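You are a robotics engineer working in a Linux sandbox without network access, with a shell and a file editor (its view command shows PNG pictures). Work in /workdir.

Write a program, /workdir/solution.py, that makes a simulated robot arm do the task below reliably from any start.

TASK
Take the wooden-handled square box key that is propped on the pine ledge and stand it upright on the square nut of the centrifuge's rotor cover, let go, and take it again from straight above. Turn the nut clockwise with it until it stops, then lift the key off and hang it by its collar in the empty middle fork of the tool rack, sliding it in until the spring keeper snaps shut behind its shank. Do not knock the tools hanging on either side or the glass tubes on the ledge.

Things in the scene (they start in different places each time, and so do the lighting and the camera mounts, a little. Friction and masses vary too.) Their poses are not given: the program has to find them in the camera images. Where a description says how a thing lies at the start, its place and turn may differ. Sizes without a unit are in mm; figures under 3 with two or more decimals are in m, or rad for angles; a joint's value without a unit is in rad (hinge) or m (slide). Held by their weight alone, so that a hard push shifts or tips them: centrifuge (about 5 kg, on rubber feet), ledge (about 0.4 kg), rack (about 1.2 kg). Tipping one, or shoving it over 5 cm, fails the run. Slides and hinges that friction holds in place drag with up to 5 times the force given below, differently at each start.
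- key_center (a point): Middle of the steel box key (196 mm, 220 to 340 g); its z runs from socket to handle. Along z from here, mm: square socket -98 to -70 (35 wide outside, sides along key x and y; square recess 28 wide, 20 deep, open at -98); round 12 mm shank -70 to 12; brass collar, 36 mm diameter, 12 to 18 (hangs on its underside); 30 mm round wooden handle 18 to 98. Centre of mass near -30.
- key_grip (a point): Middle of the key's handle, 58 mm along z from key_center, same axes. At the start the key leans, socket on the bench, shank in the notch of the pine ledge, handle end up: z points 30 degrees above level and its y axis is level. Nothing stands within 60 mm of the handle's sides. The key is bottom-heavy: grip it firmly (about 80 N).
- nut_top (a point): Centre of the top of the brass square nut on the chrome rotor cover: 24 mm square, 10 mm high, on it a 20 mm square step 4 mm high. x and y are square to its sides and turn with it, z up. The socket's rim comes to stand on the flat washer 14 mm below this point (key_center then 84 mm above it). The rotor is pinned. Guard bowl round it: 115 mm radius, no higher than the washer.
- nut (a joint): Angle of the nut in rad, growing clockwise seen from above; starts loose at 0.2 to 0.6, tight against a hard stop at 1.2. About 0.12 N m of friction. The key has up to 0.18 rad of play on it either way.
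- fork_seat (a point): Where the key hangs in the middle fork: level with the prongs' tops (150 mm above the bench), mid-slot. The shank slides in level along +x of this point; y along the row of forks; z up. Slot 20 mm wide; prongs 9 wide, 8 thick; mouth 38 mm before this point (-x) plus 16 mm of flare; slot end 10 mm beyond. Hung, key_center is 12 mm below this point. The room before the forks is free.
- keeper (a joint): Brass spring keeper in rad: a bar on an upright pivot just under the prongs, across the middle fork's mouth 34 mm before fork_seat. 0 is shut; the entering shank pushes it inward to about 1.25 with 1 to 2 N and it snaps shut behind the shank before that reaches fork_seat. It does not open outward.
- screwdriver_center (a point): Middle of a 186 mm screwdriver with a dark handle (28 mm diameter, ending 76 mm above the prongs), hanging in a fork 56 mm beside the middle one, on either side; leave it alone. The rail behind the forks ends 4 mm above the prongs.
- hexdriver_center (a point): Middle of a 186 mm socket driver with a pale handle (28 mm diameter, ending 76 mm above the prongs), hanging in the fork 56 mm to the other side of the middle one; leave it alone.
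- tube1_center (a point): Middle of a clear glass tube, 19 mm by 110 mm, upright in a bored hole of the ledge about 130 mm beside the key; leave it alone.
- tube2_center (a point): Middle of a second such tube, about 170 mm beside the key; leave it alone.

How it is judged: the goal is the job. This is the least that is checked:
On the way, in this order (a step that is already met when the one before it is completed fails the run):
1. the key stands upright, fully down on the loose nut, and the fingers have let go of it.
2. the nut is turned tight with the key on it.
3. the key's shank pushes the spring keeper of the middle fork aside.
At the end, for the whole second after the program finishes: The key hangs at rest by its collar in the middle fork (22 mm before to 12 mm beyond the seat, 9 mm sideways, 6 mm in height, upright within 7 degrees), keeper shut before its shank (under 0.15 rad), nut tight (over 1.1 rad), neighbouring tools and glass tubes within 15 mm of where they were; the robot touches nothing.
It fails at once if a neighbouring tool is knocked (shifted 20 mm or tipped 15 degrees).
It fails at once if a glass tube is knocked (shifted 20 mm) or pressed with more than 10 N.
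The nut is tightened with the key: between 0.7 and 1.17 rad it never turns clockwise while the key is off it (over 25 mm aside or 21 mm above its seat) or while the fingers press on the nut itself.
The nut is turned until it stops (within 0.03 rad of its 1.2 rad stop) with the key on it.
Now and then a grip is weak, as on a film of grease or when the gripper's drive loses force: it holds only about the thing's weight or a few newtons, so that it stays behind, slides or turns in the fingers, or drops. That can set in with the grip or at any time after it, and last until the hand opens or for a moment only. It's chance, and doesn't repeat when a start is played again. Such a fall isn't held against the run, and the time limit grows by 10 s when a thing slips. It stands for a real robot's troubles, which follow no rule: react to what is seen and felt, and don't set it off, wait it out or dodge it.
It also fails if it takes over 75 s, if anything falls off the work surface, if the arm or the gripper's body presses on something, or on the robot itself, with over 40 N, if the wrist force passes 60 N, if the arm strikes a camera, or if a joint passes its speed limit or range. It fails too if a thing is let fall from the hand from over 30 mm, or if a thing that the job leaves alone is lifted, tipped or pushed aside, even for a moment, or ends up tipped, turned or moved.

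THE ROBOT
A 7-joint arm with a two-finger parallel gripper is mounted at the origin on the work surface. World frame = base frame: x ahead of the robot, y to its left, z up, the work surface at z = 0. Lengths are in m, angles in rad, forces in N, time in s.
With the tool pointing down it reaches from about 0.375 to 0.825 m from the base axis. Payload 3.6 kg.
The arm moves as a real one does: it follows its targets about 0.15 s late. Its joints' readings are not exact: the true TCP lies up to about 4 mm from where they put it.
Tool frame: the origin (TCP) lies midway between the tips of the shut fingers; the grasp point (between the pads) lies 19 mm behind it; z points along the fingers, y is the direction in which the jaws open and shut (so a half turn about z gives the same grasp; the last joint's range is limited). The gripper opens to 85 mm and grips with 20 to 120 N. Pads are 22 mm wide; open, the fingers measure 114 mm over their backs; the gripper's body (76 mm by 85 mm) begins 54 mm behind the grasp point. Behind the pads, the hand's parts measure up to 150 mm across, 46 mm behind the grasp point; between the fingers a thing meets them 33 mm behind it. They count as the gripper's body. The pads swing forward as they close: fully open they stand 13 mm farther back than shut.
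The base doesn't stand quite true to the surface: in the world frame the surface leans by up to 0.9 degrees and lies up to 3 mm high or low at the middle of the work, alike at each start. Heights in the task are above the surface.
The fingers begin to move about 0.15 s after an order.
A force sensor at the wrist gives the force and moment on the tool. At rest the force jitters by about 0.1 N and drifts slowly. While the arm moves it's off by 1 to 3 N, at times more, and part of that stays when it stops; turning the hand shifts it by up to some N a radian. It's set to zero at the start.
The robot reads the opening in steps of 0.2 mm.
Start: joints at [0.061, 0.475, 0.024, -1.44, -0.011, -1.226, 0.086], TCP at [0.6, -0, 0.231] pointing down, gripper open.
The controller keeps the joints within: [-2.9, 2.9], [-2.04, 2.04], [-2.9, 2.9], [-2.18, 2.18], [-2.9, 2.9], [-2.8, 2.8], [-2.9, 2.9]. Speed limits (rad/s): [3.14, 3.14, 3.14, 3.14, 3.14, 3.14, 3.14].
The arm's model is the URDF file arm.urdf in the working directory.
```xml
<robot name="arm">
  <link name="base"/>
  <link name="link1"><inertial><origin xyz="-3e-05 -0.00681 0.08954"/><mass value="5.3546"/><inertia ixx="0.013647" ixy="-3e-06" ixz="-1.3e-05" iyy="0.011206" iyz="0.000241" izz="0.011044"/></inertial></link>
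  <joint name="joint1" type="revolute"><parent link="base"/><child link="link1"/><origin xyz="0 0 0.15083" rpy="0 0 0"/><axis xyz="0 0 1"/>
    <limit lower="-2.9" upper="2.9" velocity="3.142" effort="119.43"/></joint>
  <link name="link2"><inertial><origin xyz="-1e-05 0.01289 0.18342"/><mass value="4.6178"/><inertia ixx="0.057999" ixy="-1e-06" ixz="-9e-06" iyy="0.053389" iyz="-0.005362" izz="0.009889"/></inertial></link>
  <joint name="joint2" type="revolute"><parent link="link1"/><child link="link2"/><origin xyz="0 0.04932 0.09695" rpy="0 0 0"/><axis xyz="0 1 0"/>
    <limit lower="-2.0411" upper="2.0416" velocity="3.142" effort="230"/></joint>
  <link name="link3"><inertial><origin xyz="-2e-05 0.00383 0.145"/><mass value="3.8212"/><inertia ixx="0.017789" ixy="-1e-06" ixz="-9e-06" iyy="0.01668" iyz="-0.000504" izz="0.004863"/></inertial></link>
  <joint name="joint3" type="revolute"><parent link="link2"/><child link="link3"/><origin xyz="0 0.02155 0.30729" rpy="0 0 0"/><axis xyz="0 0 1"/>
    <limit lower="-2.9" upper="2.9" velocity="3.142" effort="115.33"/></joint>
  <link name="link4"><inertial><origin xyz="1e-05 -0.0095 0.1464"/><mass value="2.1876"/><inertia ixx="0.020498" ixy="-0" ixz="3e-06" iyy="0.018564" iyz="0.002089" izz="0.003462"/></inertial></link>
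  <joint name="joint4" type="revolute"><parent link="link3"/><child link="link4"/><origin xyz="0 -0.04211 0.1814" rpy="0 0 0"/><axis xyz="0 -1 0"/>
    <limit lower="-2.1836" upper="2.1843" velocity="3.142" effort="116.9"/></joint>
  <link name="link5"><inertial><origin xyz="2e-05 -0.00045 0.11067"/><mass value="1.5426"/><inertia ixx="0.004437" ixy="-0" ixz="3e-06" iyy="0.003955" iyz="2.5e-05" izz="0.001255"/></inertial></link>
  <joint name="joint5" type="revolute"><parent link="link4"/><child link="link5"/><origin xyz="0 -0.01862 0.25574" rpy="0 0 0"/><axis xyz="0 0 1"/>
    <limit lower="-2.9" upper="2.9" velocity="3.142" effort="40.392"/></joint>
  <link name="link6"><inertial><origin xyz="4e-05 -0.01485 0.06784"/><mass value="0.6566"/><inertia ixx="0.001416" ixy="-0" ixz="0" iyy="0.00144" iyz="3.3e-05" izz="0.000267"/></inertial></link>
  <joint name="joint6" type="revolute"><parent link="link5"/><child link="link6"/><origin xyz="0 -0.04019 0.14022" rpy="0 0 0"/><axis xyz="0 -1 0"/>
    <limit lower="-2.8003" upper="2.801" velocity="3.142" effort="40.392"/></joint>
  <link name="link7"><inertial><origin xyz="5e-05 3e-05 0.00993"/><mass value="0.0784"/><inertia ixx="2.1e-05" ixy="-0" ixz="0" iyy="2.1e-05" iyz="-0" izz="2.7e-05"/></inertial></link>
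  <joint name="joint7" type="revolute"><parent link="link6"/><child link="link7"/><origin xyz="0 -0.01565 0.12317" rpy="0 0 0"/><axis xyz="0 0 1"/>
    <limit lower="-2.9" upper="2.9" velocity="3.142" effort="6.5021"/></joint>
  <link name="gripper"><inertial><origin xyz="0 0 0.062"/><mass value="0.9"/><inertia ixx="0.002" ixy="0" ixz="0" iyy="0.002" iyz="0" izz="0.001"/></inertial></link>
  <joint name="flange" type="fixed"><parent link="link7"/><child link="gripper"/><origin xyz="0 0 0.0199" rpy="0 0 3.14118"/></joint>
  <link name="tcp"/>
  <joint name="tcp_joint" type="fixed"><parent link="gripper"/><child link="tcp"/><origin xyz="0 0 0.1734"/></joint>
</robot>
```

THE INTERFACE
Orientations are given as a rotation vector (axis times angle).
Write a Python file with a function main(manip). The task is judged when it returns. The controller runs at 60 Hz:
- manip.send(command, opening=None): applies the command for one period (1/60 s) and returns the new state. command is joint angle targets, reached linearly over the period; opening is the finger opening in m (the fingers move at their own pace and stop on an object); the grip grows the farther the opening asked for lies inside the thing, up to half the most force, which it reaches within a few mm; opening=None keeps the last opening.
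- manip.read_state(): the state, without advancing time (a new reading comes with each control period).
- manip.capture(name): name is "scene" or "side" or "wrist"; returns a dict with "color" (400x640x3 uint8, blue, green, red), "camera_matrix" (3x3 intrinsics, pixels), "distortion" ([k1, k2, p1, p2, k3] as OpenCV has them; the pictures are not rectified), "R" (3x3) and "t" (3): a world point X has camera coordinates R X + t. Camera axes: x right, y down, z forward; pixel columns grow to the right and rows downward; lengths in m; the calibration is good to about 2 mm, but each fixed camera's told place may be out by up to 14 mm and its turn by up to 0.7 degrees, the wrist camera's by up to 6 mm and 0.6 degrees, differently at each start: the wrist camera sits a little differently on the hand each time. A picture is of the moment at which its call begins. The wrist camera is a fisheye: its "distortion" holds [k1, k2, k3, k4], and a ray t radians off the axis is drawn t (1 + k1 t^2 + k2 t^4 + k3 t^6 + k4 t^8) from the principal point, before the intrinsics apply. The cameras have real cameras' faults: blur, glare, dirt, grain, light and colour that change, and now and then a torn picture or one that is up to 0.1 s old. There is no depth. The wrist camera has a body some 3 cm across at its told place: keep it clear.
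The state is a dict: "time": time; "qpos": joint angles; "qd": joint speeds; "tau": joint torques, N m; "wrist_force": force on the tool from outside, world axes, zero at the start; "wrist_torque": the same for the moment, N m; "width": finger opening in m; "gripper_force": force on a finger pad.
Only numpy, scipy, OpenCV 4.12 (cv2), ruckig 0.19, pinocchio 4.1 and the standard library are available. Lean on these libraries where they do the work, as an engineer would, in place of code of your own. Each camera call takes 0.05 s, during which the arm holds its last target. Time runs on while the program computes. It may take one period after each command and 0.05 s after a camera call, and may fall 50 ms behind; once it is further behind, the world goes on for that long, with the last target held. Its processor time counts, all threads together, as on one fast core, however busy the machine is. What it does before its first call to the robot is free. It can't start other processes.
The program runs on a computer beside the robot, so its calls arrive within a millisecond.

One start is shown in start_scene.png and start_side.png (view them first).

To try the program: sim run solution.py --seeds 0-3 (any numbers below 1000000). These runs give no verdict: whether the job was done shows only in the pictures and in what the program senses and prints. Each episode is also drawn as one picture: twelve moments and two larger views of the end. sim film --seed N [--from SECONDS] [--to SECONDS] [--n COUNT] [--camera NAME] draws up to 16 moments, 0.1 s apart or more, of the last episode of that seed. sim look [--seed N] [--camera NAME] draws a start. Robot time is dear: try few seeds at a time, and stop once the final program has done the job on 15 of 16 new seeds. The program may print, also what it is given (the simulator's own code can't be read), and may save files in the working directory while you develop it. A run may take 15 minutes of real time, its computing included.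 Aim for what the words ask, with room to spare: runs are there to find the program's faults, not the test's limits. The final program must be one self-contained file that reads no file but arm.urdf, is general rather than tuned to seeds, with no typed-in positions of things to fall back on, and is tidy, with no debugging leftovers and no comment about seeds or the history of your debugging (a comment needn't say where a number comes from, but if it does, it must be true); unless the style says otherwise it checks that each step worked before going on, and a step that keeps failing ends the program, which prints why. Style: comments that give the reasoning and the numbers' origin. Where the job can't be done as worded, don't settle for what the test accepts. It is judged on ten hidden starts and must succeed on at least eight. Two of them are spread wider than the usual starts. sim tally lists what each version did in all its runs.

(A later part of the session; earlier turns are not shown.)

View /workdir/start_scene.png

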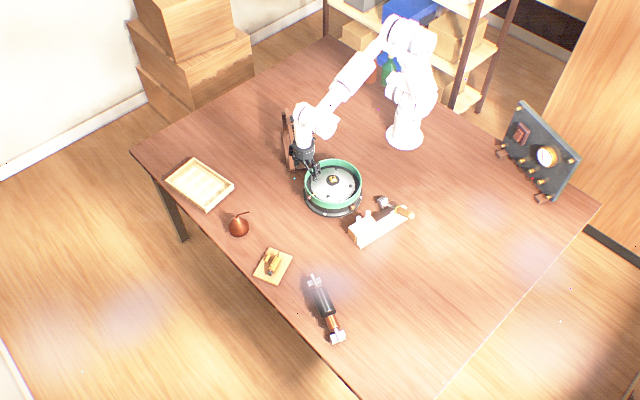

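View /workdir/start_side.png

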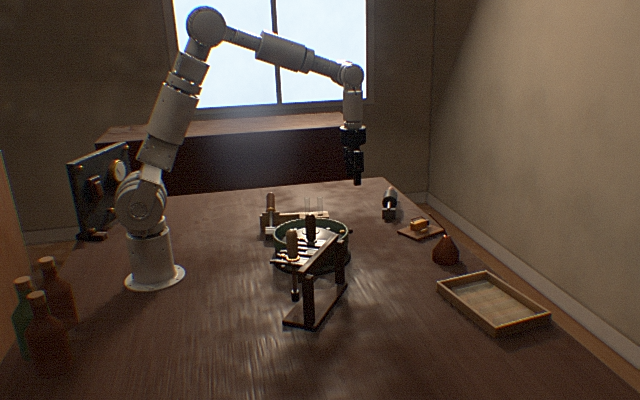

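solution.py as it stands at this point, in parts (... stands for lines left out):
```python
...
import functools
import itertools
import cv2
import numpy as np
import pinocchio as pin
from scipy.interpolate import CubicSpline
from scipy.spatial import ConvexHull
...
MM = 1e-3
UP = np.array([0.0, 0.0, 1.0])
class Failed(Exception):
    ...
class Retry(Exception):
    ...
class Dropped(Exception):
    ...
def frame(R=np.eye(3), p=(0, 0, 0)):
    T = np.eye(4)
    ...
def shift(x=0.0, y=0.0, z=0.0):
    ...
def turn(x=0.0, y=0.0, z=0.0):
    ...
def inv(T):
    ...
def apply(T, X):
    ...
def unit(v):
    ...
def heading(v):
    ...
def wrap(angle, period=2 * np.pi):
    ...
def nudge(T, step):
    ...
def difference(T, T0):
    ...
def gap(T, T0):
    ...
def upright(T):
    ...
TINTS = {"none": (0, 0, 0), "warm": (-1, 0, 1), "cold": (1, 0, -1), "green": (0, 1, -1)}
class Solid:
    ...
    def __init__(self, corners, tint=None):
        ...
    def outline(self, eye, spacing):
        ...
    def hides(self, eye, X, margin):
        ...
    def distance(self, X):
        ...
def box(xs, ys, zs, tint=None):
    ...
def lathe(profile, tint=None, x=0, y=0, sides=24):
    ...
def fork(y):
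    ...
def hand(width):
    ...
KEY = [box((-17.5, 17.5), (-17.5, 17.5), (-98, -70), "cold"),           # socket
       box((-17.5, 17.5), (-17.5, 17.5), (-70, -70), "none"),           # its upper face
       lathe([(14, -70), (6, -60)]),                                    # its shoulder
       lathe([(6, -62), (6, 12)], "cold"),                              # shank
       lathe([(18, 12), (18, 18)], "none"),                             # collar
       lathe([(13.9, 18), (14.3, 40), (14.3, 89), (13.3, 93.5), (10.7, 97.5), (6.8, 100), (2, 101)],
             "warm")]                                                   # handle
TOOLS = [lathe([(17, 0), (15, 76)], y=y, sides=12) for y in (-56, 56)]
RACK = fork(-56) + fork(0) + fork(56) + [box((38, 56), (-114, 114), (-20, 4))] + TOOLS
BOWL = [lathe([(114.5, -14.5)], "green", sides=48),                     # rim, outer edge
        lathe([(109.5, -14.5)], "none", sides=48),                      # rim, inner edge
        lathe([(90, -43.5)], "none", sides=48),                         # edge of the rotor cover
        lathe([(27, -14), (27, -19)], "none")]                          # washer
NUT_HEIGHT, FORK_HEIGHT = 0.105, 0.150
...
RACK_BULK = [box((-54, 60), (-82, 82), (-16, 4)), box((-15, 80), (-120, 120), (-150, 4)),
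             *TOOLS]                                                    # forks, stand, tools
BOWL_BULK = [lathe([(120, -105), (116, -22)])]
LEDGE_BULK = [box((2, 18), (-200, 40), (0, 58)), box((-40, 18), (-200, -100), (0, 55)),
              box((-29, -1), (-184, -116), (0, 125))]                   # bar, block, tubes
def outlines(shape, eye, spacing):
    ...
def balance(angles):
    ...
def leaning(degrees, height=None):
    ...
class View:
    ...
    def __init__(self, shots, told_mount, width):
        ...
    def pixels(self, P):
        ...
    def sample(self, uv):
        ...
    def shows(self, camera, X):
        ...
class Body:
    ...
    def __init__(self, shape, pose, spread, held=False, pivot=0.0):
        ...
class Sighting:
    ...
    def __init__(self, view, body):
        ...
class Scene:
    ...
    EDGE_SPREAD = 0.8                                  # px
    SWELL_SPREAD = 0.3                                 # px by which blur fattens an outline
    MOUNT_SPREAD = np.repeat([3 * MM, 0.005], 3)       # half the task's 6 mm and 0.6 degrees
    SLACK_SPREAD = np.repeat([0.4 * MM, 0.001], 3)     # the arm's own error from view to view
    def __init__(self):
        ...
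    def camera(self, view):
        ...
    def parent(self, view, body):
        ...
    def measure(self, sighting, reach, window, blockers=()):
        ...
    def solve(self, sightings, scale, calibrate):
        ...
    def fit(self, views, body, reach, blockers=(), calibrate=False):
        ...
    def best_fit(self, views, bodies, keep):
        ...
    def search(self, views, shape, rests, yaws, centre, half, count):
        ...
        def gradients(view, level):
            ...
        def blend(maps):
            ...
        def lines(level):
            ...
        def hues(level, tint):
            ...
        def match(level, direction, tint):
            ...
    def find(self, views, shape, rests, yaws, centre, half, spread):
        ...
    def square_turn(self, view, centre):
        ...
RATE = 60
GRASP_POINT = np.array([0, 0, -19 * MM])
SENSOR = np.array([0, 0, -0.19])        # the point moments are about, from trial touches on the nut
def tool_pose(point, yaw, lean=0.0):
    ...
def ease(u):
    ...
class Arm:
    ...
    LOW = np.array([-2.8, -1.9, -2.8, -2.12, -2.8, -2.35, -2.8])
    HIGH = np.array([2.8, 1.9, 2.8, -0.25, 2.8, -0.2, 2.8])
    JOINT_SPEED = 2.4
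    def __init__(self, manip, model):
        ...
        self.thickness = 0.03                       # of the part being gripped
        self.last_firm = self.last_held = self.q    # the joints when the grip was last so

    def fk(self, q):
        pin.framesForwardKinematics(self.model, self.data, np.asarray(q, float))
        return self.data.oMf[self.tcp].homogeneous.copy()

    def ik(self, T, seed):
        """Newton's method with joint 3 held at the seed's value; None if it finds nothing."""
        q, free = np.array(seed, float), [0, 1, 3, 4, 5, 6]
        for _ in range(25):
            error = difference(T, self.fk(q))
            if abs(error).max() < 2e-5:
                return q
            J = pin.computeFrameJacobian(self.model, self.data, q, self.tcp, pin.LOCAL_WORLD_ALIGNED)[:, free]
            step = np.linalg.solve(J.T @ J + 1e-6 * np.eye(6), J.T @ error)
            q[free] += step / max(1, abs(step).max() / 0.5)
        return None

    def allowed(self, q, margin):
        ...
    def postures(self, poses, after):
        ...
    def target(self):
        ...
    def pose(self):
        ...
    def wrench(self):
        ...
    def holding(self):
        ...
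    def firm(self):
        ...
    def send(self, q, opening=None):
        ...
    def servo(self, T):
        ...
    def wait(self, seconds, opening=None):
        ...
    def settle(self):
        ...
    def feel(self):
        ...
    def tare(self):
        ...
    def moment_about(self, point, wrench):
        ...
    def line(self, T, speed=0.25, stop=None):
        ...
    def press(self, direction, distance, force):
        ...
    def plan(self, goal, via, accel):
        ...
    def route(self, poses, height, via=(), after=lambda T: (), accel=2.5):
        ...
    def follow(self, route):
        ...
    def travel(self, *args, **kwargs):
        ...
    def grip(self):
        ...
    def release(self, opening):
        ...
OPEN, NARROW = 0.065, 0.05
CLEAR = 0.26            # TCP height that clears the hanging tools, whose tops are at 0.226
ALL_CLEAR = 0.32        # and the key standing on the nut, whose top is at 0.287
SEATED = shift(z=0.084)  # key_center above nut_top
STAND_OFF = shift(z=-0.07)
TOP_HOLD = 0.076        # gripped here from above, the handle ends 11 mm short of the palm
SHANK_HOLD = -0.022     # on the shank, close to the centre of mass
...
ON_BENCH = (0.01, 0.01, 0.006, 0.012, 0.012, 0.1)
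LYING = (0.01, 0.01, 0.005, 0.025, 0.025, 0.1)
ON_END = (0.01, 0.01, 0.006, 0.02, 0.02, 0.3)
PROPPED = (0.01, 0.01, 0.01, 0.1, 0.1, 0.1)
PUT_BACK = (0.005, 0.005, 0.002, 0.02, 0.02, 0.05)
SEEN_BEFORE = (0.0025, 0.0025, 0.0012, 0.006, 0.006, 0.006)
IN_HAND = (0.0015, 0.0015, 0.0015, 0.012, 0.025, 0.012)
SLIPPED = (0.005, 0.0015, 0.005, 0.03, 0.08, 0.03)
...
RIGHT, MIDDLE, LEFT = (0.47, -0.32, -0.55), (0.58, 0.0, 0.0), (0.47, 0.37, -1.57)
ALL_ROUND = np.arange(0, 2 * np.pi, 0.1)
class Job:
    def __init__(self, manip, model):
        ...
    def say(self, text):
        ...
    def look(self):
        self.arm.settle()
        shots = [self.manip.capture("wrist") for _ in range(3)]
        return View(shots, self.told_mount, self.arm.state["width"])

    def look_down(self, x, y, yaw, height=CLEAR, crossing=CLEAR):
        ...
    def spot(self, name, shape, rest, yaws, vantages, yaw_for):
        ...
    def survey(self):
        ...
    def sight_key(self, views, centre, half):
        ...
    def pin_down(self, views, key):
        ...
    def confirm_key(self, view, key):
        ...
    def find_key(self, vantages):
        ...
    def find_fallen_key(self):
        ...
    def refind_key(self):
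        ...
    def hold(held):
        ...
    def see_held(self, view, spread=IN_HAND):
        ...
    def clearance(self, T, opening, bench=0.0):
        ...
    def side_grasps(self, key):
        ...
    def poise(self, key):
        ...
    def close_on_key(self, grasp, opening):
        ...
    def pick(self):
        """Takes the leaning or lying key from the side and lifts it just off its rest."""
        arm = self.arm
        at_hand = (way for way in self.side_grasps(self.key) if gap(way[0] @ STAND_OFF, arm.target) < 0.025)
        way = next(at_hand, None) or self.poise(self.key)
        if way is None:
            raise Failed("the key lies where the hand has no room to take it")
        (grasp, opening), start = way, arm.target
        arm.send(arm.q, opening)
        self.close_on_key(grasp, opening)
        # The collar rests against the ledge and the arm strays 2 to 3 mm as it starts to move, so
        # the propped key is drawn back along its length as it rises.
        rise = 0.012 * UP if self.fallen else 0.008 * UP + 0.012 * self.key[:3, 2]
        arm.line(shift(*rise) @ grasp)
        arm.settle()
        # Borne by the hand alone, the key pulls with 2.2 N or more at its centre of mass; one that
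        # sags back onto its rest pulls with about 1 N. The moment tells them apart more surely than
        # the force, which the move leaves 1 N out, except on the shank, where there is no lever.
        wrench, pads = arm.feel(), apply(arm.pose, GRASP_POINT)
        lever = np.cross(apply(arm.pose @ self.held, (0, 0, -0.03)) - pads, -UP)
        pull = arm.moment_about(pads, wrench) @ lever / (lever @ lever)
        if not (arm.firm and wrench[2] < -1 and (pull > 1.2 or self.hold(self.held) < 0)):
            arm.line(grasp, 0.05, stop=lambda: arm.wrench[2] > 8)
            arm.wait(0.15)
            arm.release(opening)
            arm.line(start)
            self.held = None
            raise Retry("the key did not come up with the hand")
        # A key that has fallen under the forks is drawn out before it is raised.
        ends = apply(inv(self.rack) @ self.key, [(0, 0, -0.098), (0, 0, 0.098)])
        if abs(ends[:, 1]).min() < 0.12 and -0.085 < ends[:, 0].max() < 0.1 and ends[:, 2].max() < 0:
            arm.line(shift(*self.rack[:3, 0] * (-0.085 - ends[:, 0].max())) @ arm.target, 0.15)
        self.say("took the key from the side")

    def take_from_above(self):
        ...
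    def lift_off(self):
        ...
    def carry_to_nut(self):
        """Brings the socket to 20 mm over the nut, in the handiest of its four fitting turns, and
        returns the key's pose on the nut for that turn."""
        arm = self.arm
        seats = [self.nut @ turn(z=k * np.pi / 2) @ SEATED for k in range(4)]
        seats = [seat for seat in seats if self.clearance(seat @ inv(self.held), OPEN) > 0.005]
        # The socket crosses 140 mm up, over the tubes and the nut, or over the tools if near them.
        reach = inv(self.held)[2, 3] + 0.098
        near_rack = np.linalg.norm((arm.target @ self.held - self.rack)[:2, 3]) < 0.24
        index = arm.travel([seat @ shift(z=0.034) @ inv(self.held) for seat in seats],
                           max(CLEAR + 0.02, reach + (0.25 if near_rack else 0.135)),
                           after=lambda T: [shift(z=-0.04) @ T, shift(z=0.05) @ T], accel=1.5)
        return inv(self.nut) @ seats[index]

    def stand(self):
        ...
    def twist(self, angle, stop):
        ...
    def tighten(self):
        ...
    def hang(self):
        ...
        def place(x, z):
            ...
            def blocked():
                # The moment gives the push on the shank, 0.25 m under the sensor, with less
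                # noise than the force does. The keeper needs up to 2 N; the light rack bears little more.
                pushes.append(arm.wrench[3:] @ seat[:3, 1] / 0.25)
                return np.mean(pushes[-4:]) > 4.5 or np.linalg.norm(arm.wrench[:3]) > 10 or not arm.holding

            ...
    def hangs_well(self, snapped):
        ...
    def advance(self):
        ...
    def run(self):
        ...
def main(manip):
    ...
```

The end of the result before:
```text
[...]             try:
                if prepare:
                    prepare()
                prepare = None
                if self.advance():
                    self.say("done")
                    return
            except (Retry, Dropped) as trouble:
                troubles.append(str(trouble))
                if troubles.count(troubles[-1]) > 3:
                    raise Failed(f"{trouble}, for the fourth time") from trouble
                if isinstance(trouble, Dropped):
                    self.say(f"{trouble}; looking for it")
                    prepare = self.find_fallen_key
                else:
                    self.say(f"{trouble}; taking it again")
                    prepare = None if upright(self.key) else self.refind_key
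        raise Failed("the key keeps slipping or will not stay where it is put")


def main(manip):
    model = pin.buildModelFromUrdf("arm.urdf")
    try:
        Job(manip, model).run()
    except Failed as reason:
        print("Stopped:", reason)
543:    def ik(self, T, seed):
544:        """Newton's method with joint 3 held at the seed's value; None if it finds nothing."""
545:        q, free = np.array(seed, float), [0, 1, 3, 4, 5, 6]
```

```bash
cd /workdir && python3 - <<'E'
s=open('solution.py').read()
def rep(a,b):
    global s
    assert s.count(a)==1,(s.count(a),a); s=s.replace(a,b)
rep("def ik(self, T, seed)","def ik(self, T, guess)"); rep("the seed's value","the guess's value"); rep("np.array(seed, float)","np.array(guess, float)")
rep("crosses 140 mm up","crosses 135 mm up")
rep("The keeper needs up to 2 N; the light rack bears little more.","The keeper needs about 2 N; much more would shift the rack.")
open('solution.py','w').write(s)
E
sim run solution.py --seeds 100-103
```

```text
seed 100: ran (36.77 s, 1.3 s of it while the program computed)
  peaks (forces smoothed over 0.04 s; joint_speed as a share of its limit): {'wrist_N': 13.54, 'joint_speed': 0.76}
  printed:
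      7.6 s  found the rack and the nut
     13.3 s  took the key from the side
     19.1 s  the key stands on the nut
     22.3 s  took the key from above
     25.3 s  the nut is tight (1.4 N m against its stop)
     35.3 s  the key hangs +1 mm from the seat, keeper felt to snap
     35.3 s  done
seed 101: ran (36.09 s, 1.34 s of it while the program computed)
  peaks (forces smoothed over 0.04 s; joint_speed as a share of its limit): {'wrist_N': 12.48, 'joint_speed': 0.76}
  printed:
      7.6 s  found the rack and the nut
     12.9 s  took the key from the side
     18.5 s  the key stands on the nut
     21.7 s  took the key from above
     24.4 s  the nut is tight (1.2 N m against its stop)
     34.6 s  the key hangs +0 mm from the seat, keeper felt to snap
     34.6 s  done
seed 102: ran (36.15 s, 1.15 s of it while the program computed)
  peaks (forces smoothed over 0.04 s; joint_speed as a share of its limit): {'wrist_N': 10.82, 'joint_speed': 0.76}
  printed:
      7.7 s  found the rack and the nut
     12.9 s  took the key from the side
     18.6 s  the key stands on the nut
     21.6 s  took the key from above
     24.6 s  the nut is tight (1.4 N m against its stop)
     34.7 s  the key hangs +2 mm from the seat, keeper felt to snap
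     34.7 s  done
seed 103: ran (36.98 s, 1.22 s of it while the program computed)
  peaks (forces smoothed over 0.04 s; joint_speed as a share of its limit): {'wrist_N': 11.98, 'joint_speed': 0.76}
  printed:
      7.7 s  found the rack and the nut
     13.4 s  took the key from the side
     19.3 s  the key stands on the nut
     22.4 s  took the key from above
     25.6 s  the nut is tight (1.4 N m against its stop)
     35.5 s  the key hangs +1 mm from the seat, keeper felt to snap
     35.5 s  done
seed 100 drawn, picture: /workdir/pics/film_73_100.png
seed 101 drawn, picture: /workdir/pics/film_73_101.png
seed 102 drawn, picture: /workdir/pics/film_73_102.png
seed 103 drawn, picture: /workdir/pics/film_73_103.png
4 run
```

```bash
cd /workdir && sim run solution.py --seeds 104-107 | grep -v "found the rack"; sim tally | tail -2
```

View /workdir/pics/film_73_100.png

```text
seed 104: ran (36.3 s, 1.32 s of it while the program computed)
  peaks (forces smoothed over 0.04 s; joint_speed as a share of its limit): {'wrist_N': 10.88, 'joint_speed': 0.76}
  printed:
     13.5 s  took the key from the side
     19.0 s  the key stands on the nut
     22.2 s  took the key from above
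     25.0 s  the nut is tight (1.5 N m against its stop)
     34.9 s  the key hangs +2 mm from the seat, keeper felt to snap
     34.9 s  done
seed 105: ran (38.82 s, 1.52 s of it while the program computed)
  peaks (forces smoothed over 0.04 s; joint_speed as a share of its limit): {'wrist_N': 11.13, 'joint_speed': 0.76}
  printed:
     13.8 s  took the key from the side
     21.3 s  the key stands on the nut
     24.4 s  took the key from above
     27.4 s  the nut is tight (1.2 N m against its stop)
     37.4 s  the key hangs -1 mm from the seat, keeper felt to snap
     37.4 s  done
seed 106: ran (36.11 s, 1.19 s of it while the program computed)
  peaks (forces smoothed over 0.04 s; joint_speed as a share of its limit): {'wrist_N': 8.95, 'joint_speed': 0.76}
  printed:
     13.5 s  took the key from the side
     18.9 s  the key stands on the nut
     22.0 s  took the key from above
     24.7 s  the nut is tight (1.3 N m against its stop)
     34.7 s  the key hangs +0 mm from the seat, keeper felt to snap
     34.7 s  done
seed 107: ran (41.68 s, 1.36 s of it while the program computed)
  peaks (forces smoothed over 0.04 s; joint_speed as a share of its limit): {'wrist_N': 10.33, 'joint_speed': 0.76}
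  printed:
     15.9 s  the key did not come up with the hand; taking it again
     18.5 s  took the key from the side
     24.1 s  the key stands on the nut
     27.1 s  took the key from above
     30.2 s  the nut is tight (1.2 N m against its stop)
     40.2 s  the key hangs +2 mm from the seat, keeper felt to snap
     40.2 s  done
seed 104 drawn, picture: /workdir/pics/film_77_104.png
seed 105 drawn, picture: /workdir/pics/film_77_105.png
seed 106 drawn, picture: /workdir/pics/film_77_106.png
seed 107 drawn, picture: /workdir/pics/film_77_107.png
4 run
version 10, dev/ledge2.py: 4 runs, on seeds 22-24,31; peak wrist force 5 N, highest fall 0 mm, largest shift of a thing to be left alone 1 mm
version 11, solution.py as it stands: 8 runs, on seeds 100-107; peak wrist force 14 N, highest fall 0 mm, largest shift of a thing to be left alone 7 mm
```

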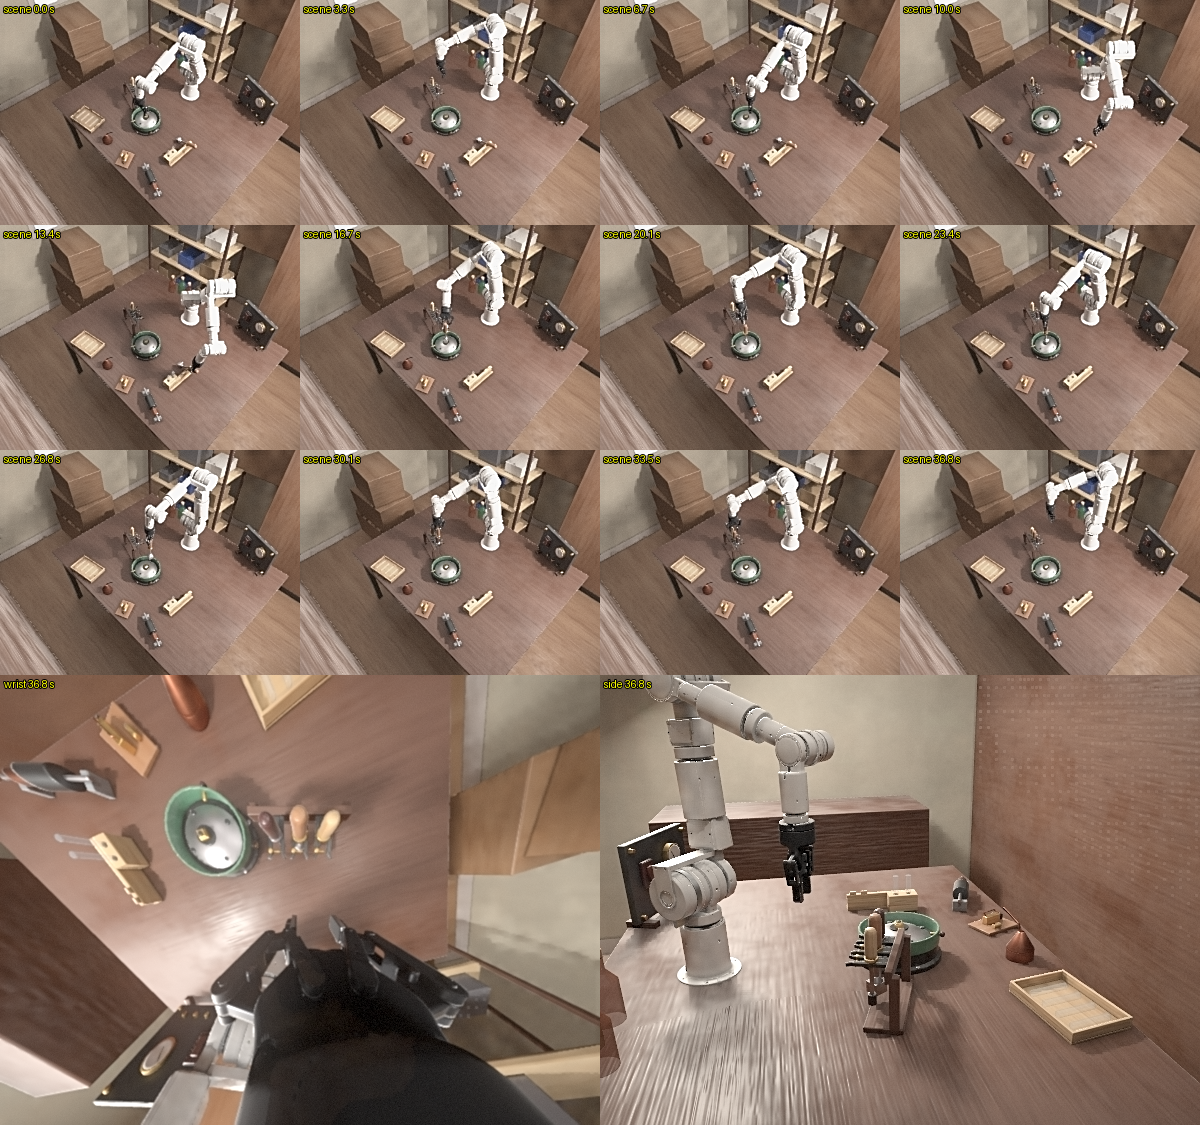

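```bash
cd /workdir && sim film --seed 107 --from 11.8 --to 16.3 --n 16 --camera wrist
```

```text
picture: /workdir/pics/part_1_107.png
```

View /workdir/pics/part_1_107.png

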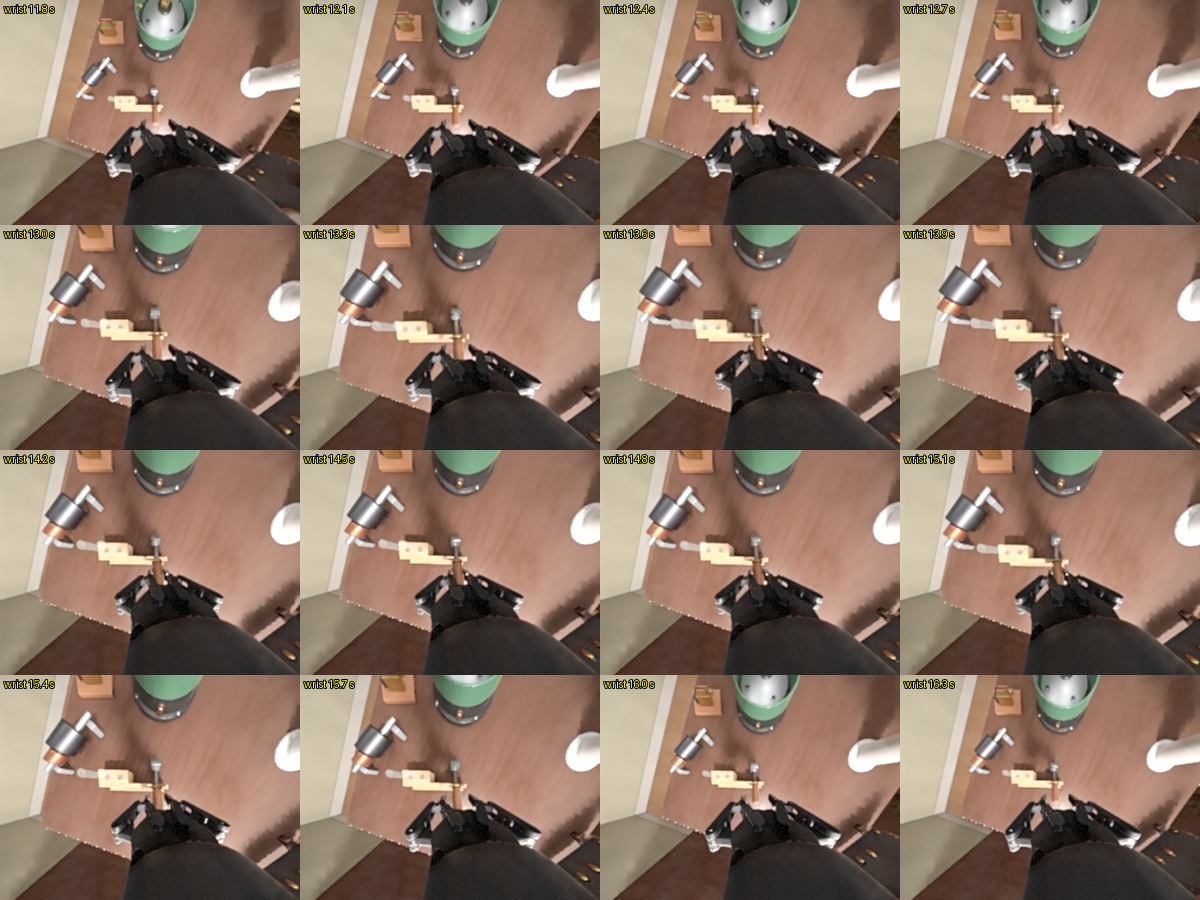

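```bash
cd /workdir && sim film --seed 107 --from 12.5 --to 16.3 --n 2 --camera wrist; python3 - <<'E'
import cv2,glob,os,numpy as np
p=max(glob.glob('pics/part_*_107.png'),key=os.path.getmtime); im=cv2.imread(p); print(im.shape)
h,w=im.shape[:2]; w//=2
if im.shape[0]>im.shape[1]*0.5: h//=1
c=[cv2.resize(im[int(h*.3):int(h*.62),k*w+int(w*.25):k*w+int(w*.65)],None,fx=3.5,fy=3.5,interpolation=cv2.INTER_CUBIC) for k in (0,1)]
for a in c:
    a[::60]=(0,255,0); a[:,::60]=(0,255,0)
cv2.imwrite('pics/m.png',np.hstack(c))
E
```

View /workdir/pics/m.png

```text
picture: /workdir/pics/part_2_107.png
(450, 1200, 3)
```

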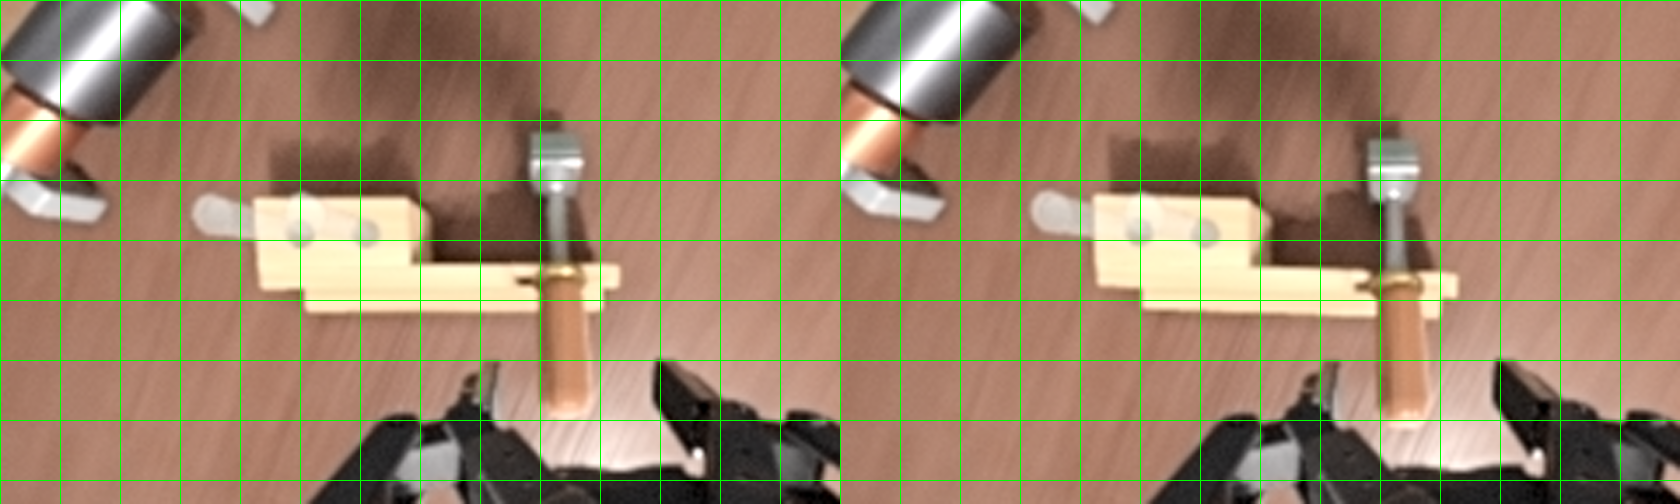

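```bash
cd /workdir && python3 - <<'E'
s=open('solution.py').read()
i=s.index("        # The collar rests against the ledge"); j=s.index("        arm.settle()",i)
s=s[:i]+'''        # The collar rests against the ledge and the arm strays 2 to 3 mm as it starts to move, so
        # the propped key is drawn back 5 mm as it rises. More would drag the ledge if it sags.
        rise = 0.012 * UP if self.fallen else 0.01 * UP + 0.005 * self.key[:3, 2]
        arm.line(shift(*rise) @ grasp, stop=lambda: not arm.firm)
'''+s[j:]
open('solution.py','w').write(s)
E
sim run solution.py --seeds 108-111 | grep -v "found the rack"; sim tally | tail -1
```

```text
seed 108: ran (36.26 s, 1.31 s of it while the program computed)
  peaks (forces smoothed over 0.04 s; joint_speed as a share of its limit): {'wrist_N': 10.38, 'joint_speed': 0.76}
  printed:
     13.8 s  took the key from the side
     19.2 s  the key stands on the nut
     22.3 s  took the key from above
     25.2 s  the nut is tight (1.4 N m against its stop)
     34.8 s  the key hangs +1 mm from the seat, keeper felt to snap
     34.8 s  done
seed 109: ran (40.07 s, 1.23 s of it while the program computed)
  peaks (forces smoothed over 0.04 s; joint_speed as a share of its limit): {'wrist_N': 13.58, 'joint_speed': 0.76}
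  printed:
     14.5 s  the key did not come up with the hand; taking it again
     17.3 s  took the key from the side
     22.8 s  the key stands on the nut
     25.9 s  took the key from above
     28.7 s  the nut is tight (1.4 N m against its stop)
     38.6 s  the key hangs +3 mm from the seat, keeper felt to snap
     38.6 s  done
seed 110: ran (37.03 s, 1.33 s of it while the program computed)
  peaks (forces smoothed over 0.04 s; joint_speed as a share of its limit): {'wrist_N': 9.96, 'joint_speed': 0.76}
  printed:
     13.9 s  took the key from the side
     19.5 s  the key stands on the nut
     23.0 s  took the key from above
     25.8 s  the nut is tight (1.4 N m against its stop)
     35.6 s  the key hangs -3 mm from the seat, keeper felt to snap
     35.6 s  done
seed 111: ran (36.81 s, 1.26 s of it while the program computed)
  peaks (forces smoothed over 0.04 s; joint_speed as a share of its limit): {'wrist_N': 11.0, 'joint_speed': 0.76}
  printed:
     13.9 s  took the key from the side
     19.3 s  the key stands on the nut
     22.2 s  took the key from above
     25.3 s  the nut is tight (1.4 N m against its stop)
     35.4 s  the key hangs -0 mm from the seat, keeper felt to snap
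     35.4 s  done
seed 108 drawn, picture: /workdir/pics/film_81_108.png
seed 109 drawn, picture: /workdir/pics/film_81_109.png
seed 110 drawn, picture: /workdir/pics/film_81_110.png
seed 111 drawn, picture: /workdir/pics/film_81_111.png
4 run
version 12, solution.py as it stands: 4 runs, on seeds 108-111; peak wrist force 14 N, highest fall 0 mm, largest shift of a thing to be left alone 2 mm
```

```bash
cd /workdir && sim run solution.py --seeds 112-117 | grep -v "found the rack\|drawn"; sim tally | tail -1
```

```text
seed 112: ran (37.23 s, 1.29 s of it while the program computed)
  peaks (forces smoothed over 0.04 s; joint_speed as a share of its limit): {'wrist_N': 12.6, 'joint_speed': 0.76}
  printed:
     13.5 s  took the key from the side
     20.0 s  the key stands on the nut
     22.8 s  took the key from above
     25.8 s  the nut is tight (1.4 N m against its stop)
     35.8 s  the key hangs +1 mm from the seat, keeper felt to snap
     35.8 s  done
seed 113: ran (37.7 s, 1.67 s of it while the program computed)
  peaks (forces smoothed over 0.04 s; joint_speed as a share of its limit): {'wrist_N': 9.13, 'joint_speed': 0.76}
  printed:
     13.4 s  took the key from the side
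     15.5 s  the key has moved in the fingers
     20.4 s  the key stands on the nut
     23.5 s  took the key from above
     26.4 s  the nut is tight (1.4 N m against its stop)
     36.2 s  the key hangs +1 mm from the seat, keeper felt to snap
     36.2 s  done
seed 114: ran (38.09 s, 1.32 s of it while the program computed)
  peaks (forces smoothed over 0.04 s; joint_speed as a share of its limit): {'wrist_N': 9.33, 'joint_speed': 0.76}
  printed:
     14.5 s  took the key from the side
     20.0 s  the key stands on the nut
     23.3 s  took the key from above
     26.5 s  the nut is tight (1.4 N m against its stop)
     36.6 s  the key hangs +2 mm from the seat, keeper felt to snap
     36.6 s  done
seed 115: ran (37.11 s, 1.31 s of it while the program computed)
  peaks (forces smoothed over 0.04 s; joint_speed as a share of its limit): {'wrist_N': 11.99, 'joint_speed': 0.76}
  printed:
     13.8 s  took the key from the side
     19.4 s  the key stands on the nut
     22.4 s  took the key from above
     25.7 s  the nut is tight (1.2 N m against its stop)
     35.7 s  the key hangs +1 mm from the seat, keeper felt to snap
     35.7 s  done
seed 116: ran (35.82 s, 1.2 s of it while the program computed)
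  peaks (forces smoothed over 0.04 s; joint_speed as a share of its limit): {'wrist_N': 9.98, 'joint_speed': 0.76}
  printed:
     13.4 s  took the key from the side
     18.8 s  the key stands on the nut
     22.2 s  took the key from above
     25.1 s  the nut is tight (1.2 N m against its stop)
     34.4 s  the key hangs +2 mm from the seat, keeper felt to snap
     34.4 s  done
seed 117: ran (37.0 s, 1.23 s of it while the program computed)
  peaks (forces smoothed over 0.04 s; joint_speed as a share of its limit): {'wrist_N': 8.93, 'joint_speed': 0.76}
  printed:
     13.7 s  took the key from the side
     19.1 s  the key stands on the nut
     22.2 s  took the key from above
     25.4 s  the nut is tight (1.2 N m against its stop)
     35.5 s  the key hangs +1 mm from the seat, keeper felt to snap
     35.5 s  done
6 run
version 12, solution.py as it stands: 10 runs, on seeds 108-117; peak wrist force 14 N, highest fall 0 mm, largest shift of a thing to be left alone 2 mm
```

```bash
cd /workdir && sim run solution.py --seeds 118-123 | grep -v "found the rack\|drawn"; sim tally; python3 - <<'E'
import cv2,glob,os,numpy as np
ims=[]
for s in range(108,124):
    im=cv2.imread(max(glob.glob(f'pics/film_*_{s}.png'),key=os.path.getmtime))[675:,:600]
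    a=cv2.resize(im[60:260,40:400],None,fx=1.3,fy=1.3,interpolation=cv2.INTER_CUBIC); cv2.putText(a,str(s),(4,18),0,.6,(0,255,255),2); ims.append(a)
cv2.imwrite('pics/m.png',np.vstack([np.hstack(ims[i:i+4]) for i in range(0,16,4)]))
E
```

View /workdir/pics/m.png

```text
seed 118: ran (45.14 s, 2.17 s of it while the program computed)
  peaks (forces smoothed over 0.04 s; joint_speed as a share of its limit): {'wrist_N': 14.13, 'joint_speed': 0.76}
  printed:
     13.1 s  took the key from the side
     27.7 s  the key stands on the nut
     30.8 s  took the key from above
     34.0 s  the nut is tight (1.0 N m against its stop)
     43.7 s  the key hangs -3 mm from the seat, keeper felt to snap
     43.7 s  done
seed 119: ran (37.06 s, 1.19 s of it while the program computed)
  peaks (forces smoothed over 0.04 s; joint_speed as a share of its limit): {'wrist_N': 7.63, 'joint_speed': 0.76}
  printed:
     14.2 s  took the key from the side
     19.9 s  the key stands on the nut
     23.2 s  took the key from above
     25.8 s  the nut is tight (1.3 N m against its stop)
     35.6 s  the key hangs +2 mm from the seat, keeper felt to snap
     35.6 s  done
seed 120: ran (17.58 s, 1.12 s of it while the program computed)
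  peaks (forces smoothed over 0.04 s; joint_speed as a share of its limit): {'wrist_N': 4.48, 'joint_speed': 0.76}
  printed:
    Stopped: could not find the rack
seed 121: ran (37.66 s, 1.34 s of it while the program computed)
  peaks (forces smoothed over 0.04 s; joint_speed as a share of its limit): {'wrist_N': 10.77, 'joint_speed': 0.76}
  printed:
     14.2 s  took the key from the side
     19.9 s  the key stands on the nut
     22.8 s  took the key from above
     26.1 s  the nut is tight (1.4 N m against its stop)
     36.2 s  the key hangs -0 mm from the seat, keeper felt to snap
     36.2 s  done
seed 122: ran (40.85 s, 1.27 s of it while the program computed)
  peaks (forces smoothed over 0.04 s; joint_speed as a share of its limit): {'wrist_N': 15.25, 'joint_speed': 0.76}
  printed:
     13.9 s  took the key from the side
     19.5 s  the key stands on the nut
     22.9 s  took the key from above
     23.7 s  the handle turned in the fingers; taking it again
     26.1 s  took the key from above
     29.2 s  the nut is tight (1.4 N m against its stop)
     39.4 s  the key hangs +2 mm from the seat, keeper felt to snap
     39.4 s  done
seed 123: ran (35.57 s, 1.3 s of it while the program computed)
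  peaks (forces smoothed over 0.04 s; joint_speed as a share of its limit): {'wrist_N': 7.93, 'joint_speed': 0.76}
  printed:
     13.0 s  took the key from the side
     18.7 s  the key stands on the nut
     21.6 s  took the key from above
     24.3 s  the nut is tight (1.4 N m against its stop)
     34.1 s  the key hangs +1 mm from the seat, keeper felt to snap
     34.1 s  done
6 run
version 1, dev/probe0.py: 1 runs, on seeds 0; peak wrist force 0 N, highest fall 0 mm, largest shift of a thing to be left alone 0 mm
version 2, dev/probe1.py: 3 runs, on seeds 0-2; peak wrist force 3 N, highest fall 0 mm, largest shift of a thing to be left alone 0 mm
version 3, dev/probe2.py: 1 runs, on seeds 1; peak wrist force 4 N, highest fall 0 mm, largest shift of a thing to be left alone 0 mm
version 4, dev/probe1.py: 12 runs, on seeds 2-13; peak wrist force 2 N, highest fall 0 mm, largest shift of a thing to be left alone 0 mm
version 5, dev/rec.py: 7 runs, on seeds 0-3,6,9,11; peak wrist force 23 N, highest fall 1 mm, largest shift of a thing to be left alone 2 mm
version 6, dev/rec.py: 16 runs, on seeds 0,3,9,11,20-31; peak wrist force 18 N, highest fall 0 mm, largest shift of a thing to be left alone 4 mm
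version 7, dev/hint.py: 2 runs, on seeds 3,11; peak wrist force 10 N, highest fall 0 mm, largest shift of a thing to be left alone 2 mm
version 8, dev/inj.py: 19 runs, on seeds 1,3,6,11,20,23-26,28-30; peak wrist force 17 N, highest fall 162 mm, largest shift of a thing to be left alone 4 mm
version 9, dev/ledge.py: 4 runs, on seeds 22-24,31; peak wrist force 4 N, highest fall 0 mm, largest shift of a thing to be left alone 3 mm
version 10, dev/ledge2.py: 4 runs, on seeds 22-24,31; peak wrist force 5 N, highest fall 0 mm, largest shift of a thing to be left alone 1 mm
version 11, solution.py: 8 runs, on seeds 100-107; peak wrist force 14 N, highest fall 0 mm, largest shift of a thing to be left alone 7 mm
version 12, solution.py as it stands: 16 runs, on seeds 108-123; peak wrist force 15 N, highest fall 0 mm, largest shift of a thing to be left alone 2 mm
```

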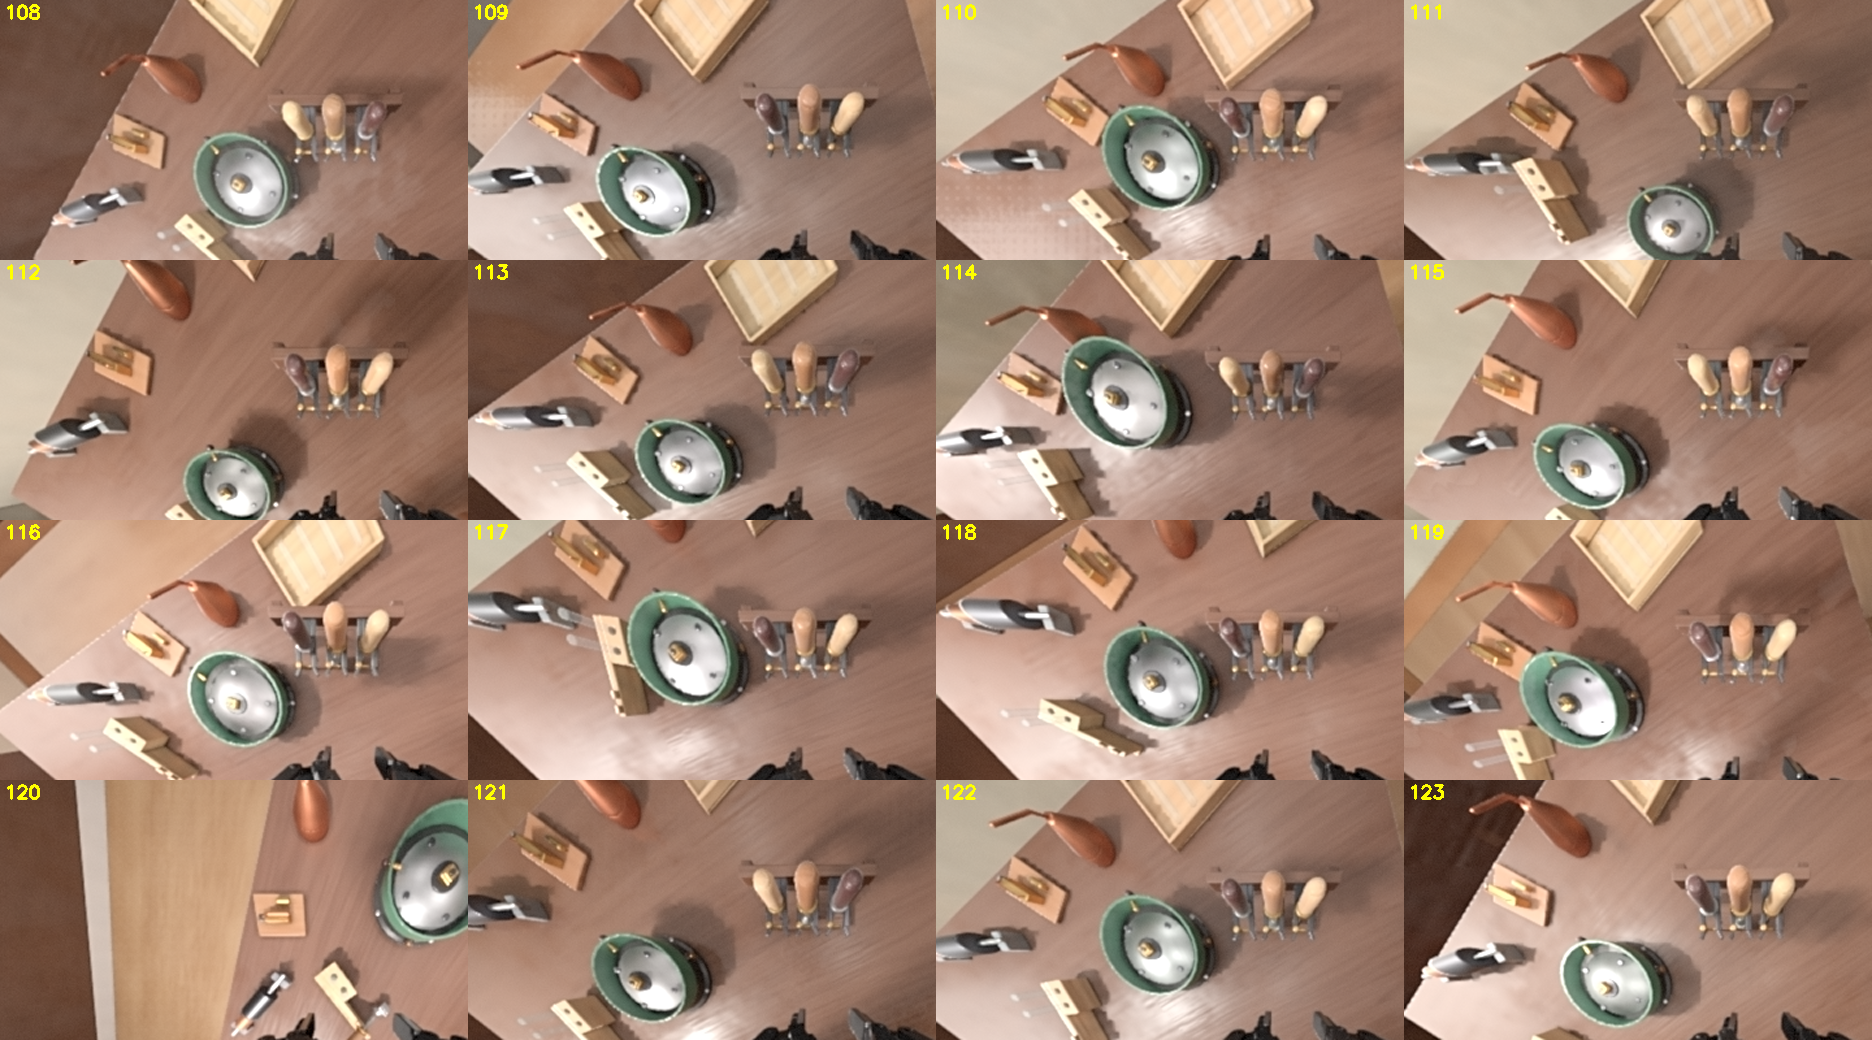

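```bash
cd /workdir && sim film --seed 120 --from 1.2 --to 9 --n 12 --camera wrist; sim film --seed 118 --from 15 --to 28 --n 12 --camera wrist; ls -t pics | head -3
```

```text
picture: /workdir/pics/part_3_120.png
picture: /workdir/pics/part_4_118.png
part_4_118.png
part_3_120.png
m.png
```

View /workdir/pics/part_3_120.png

View /workdir/pics/part_4_118.png

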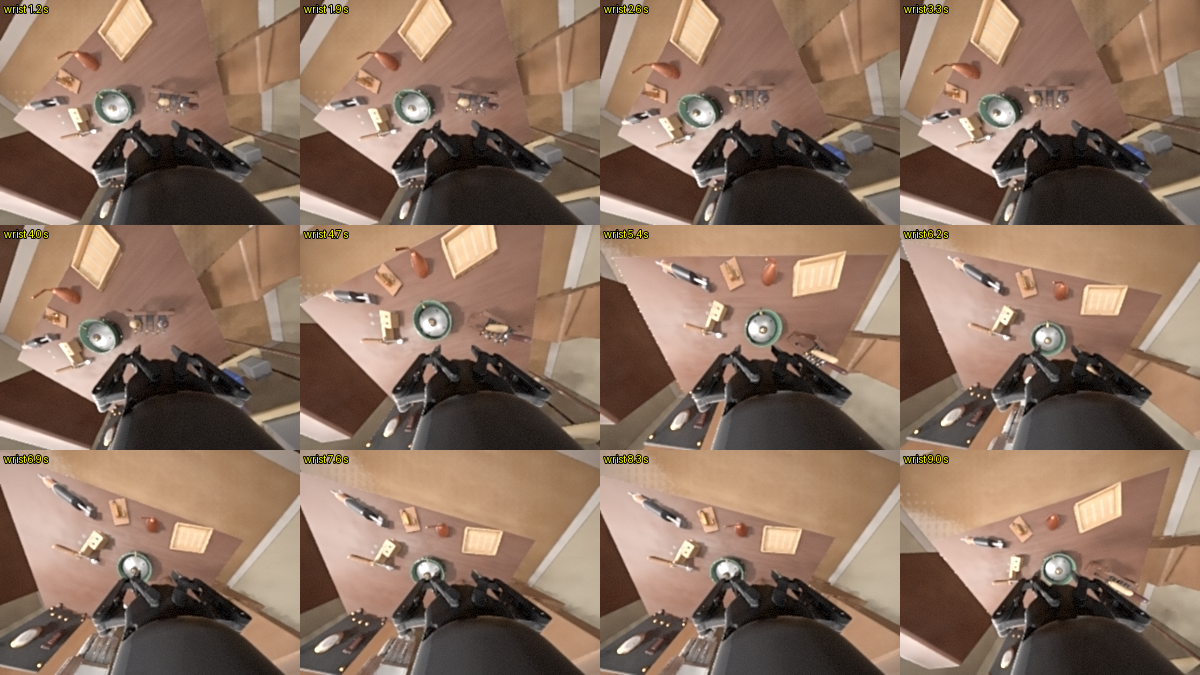

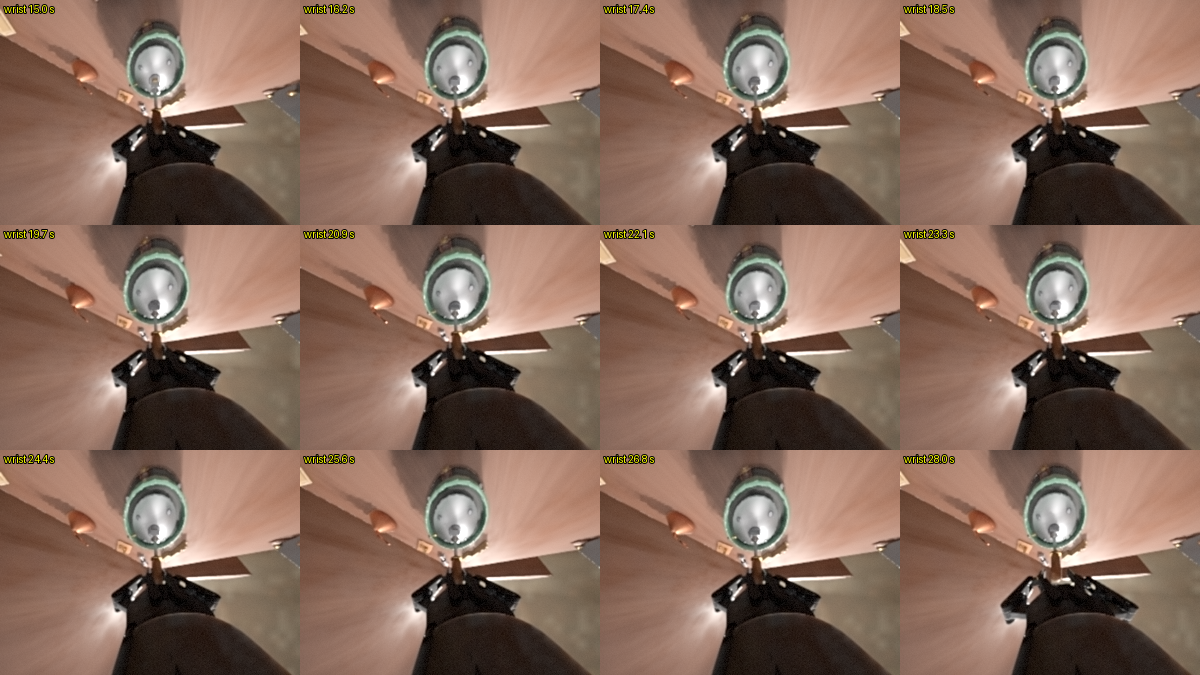

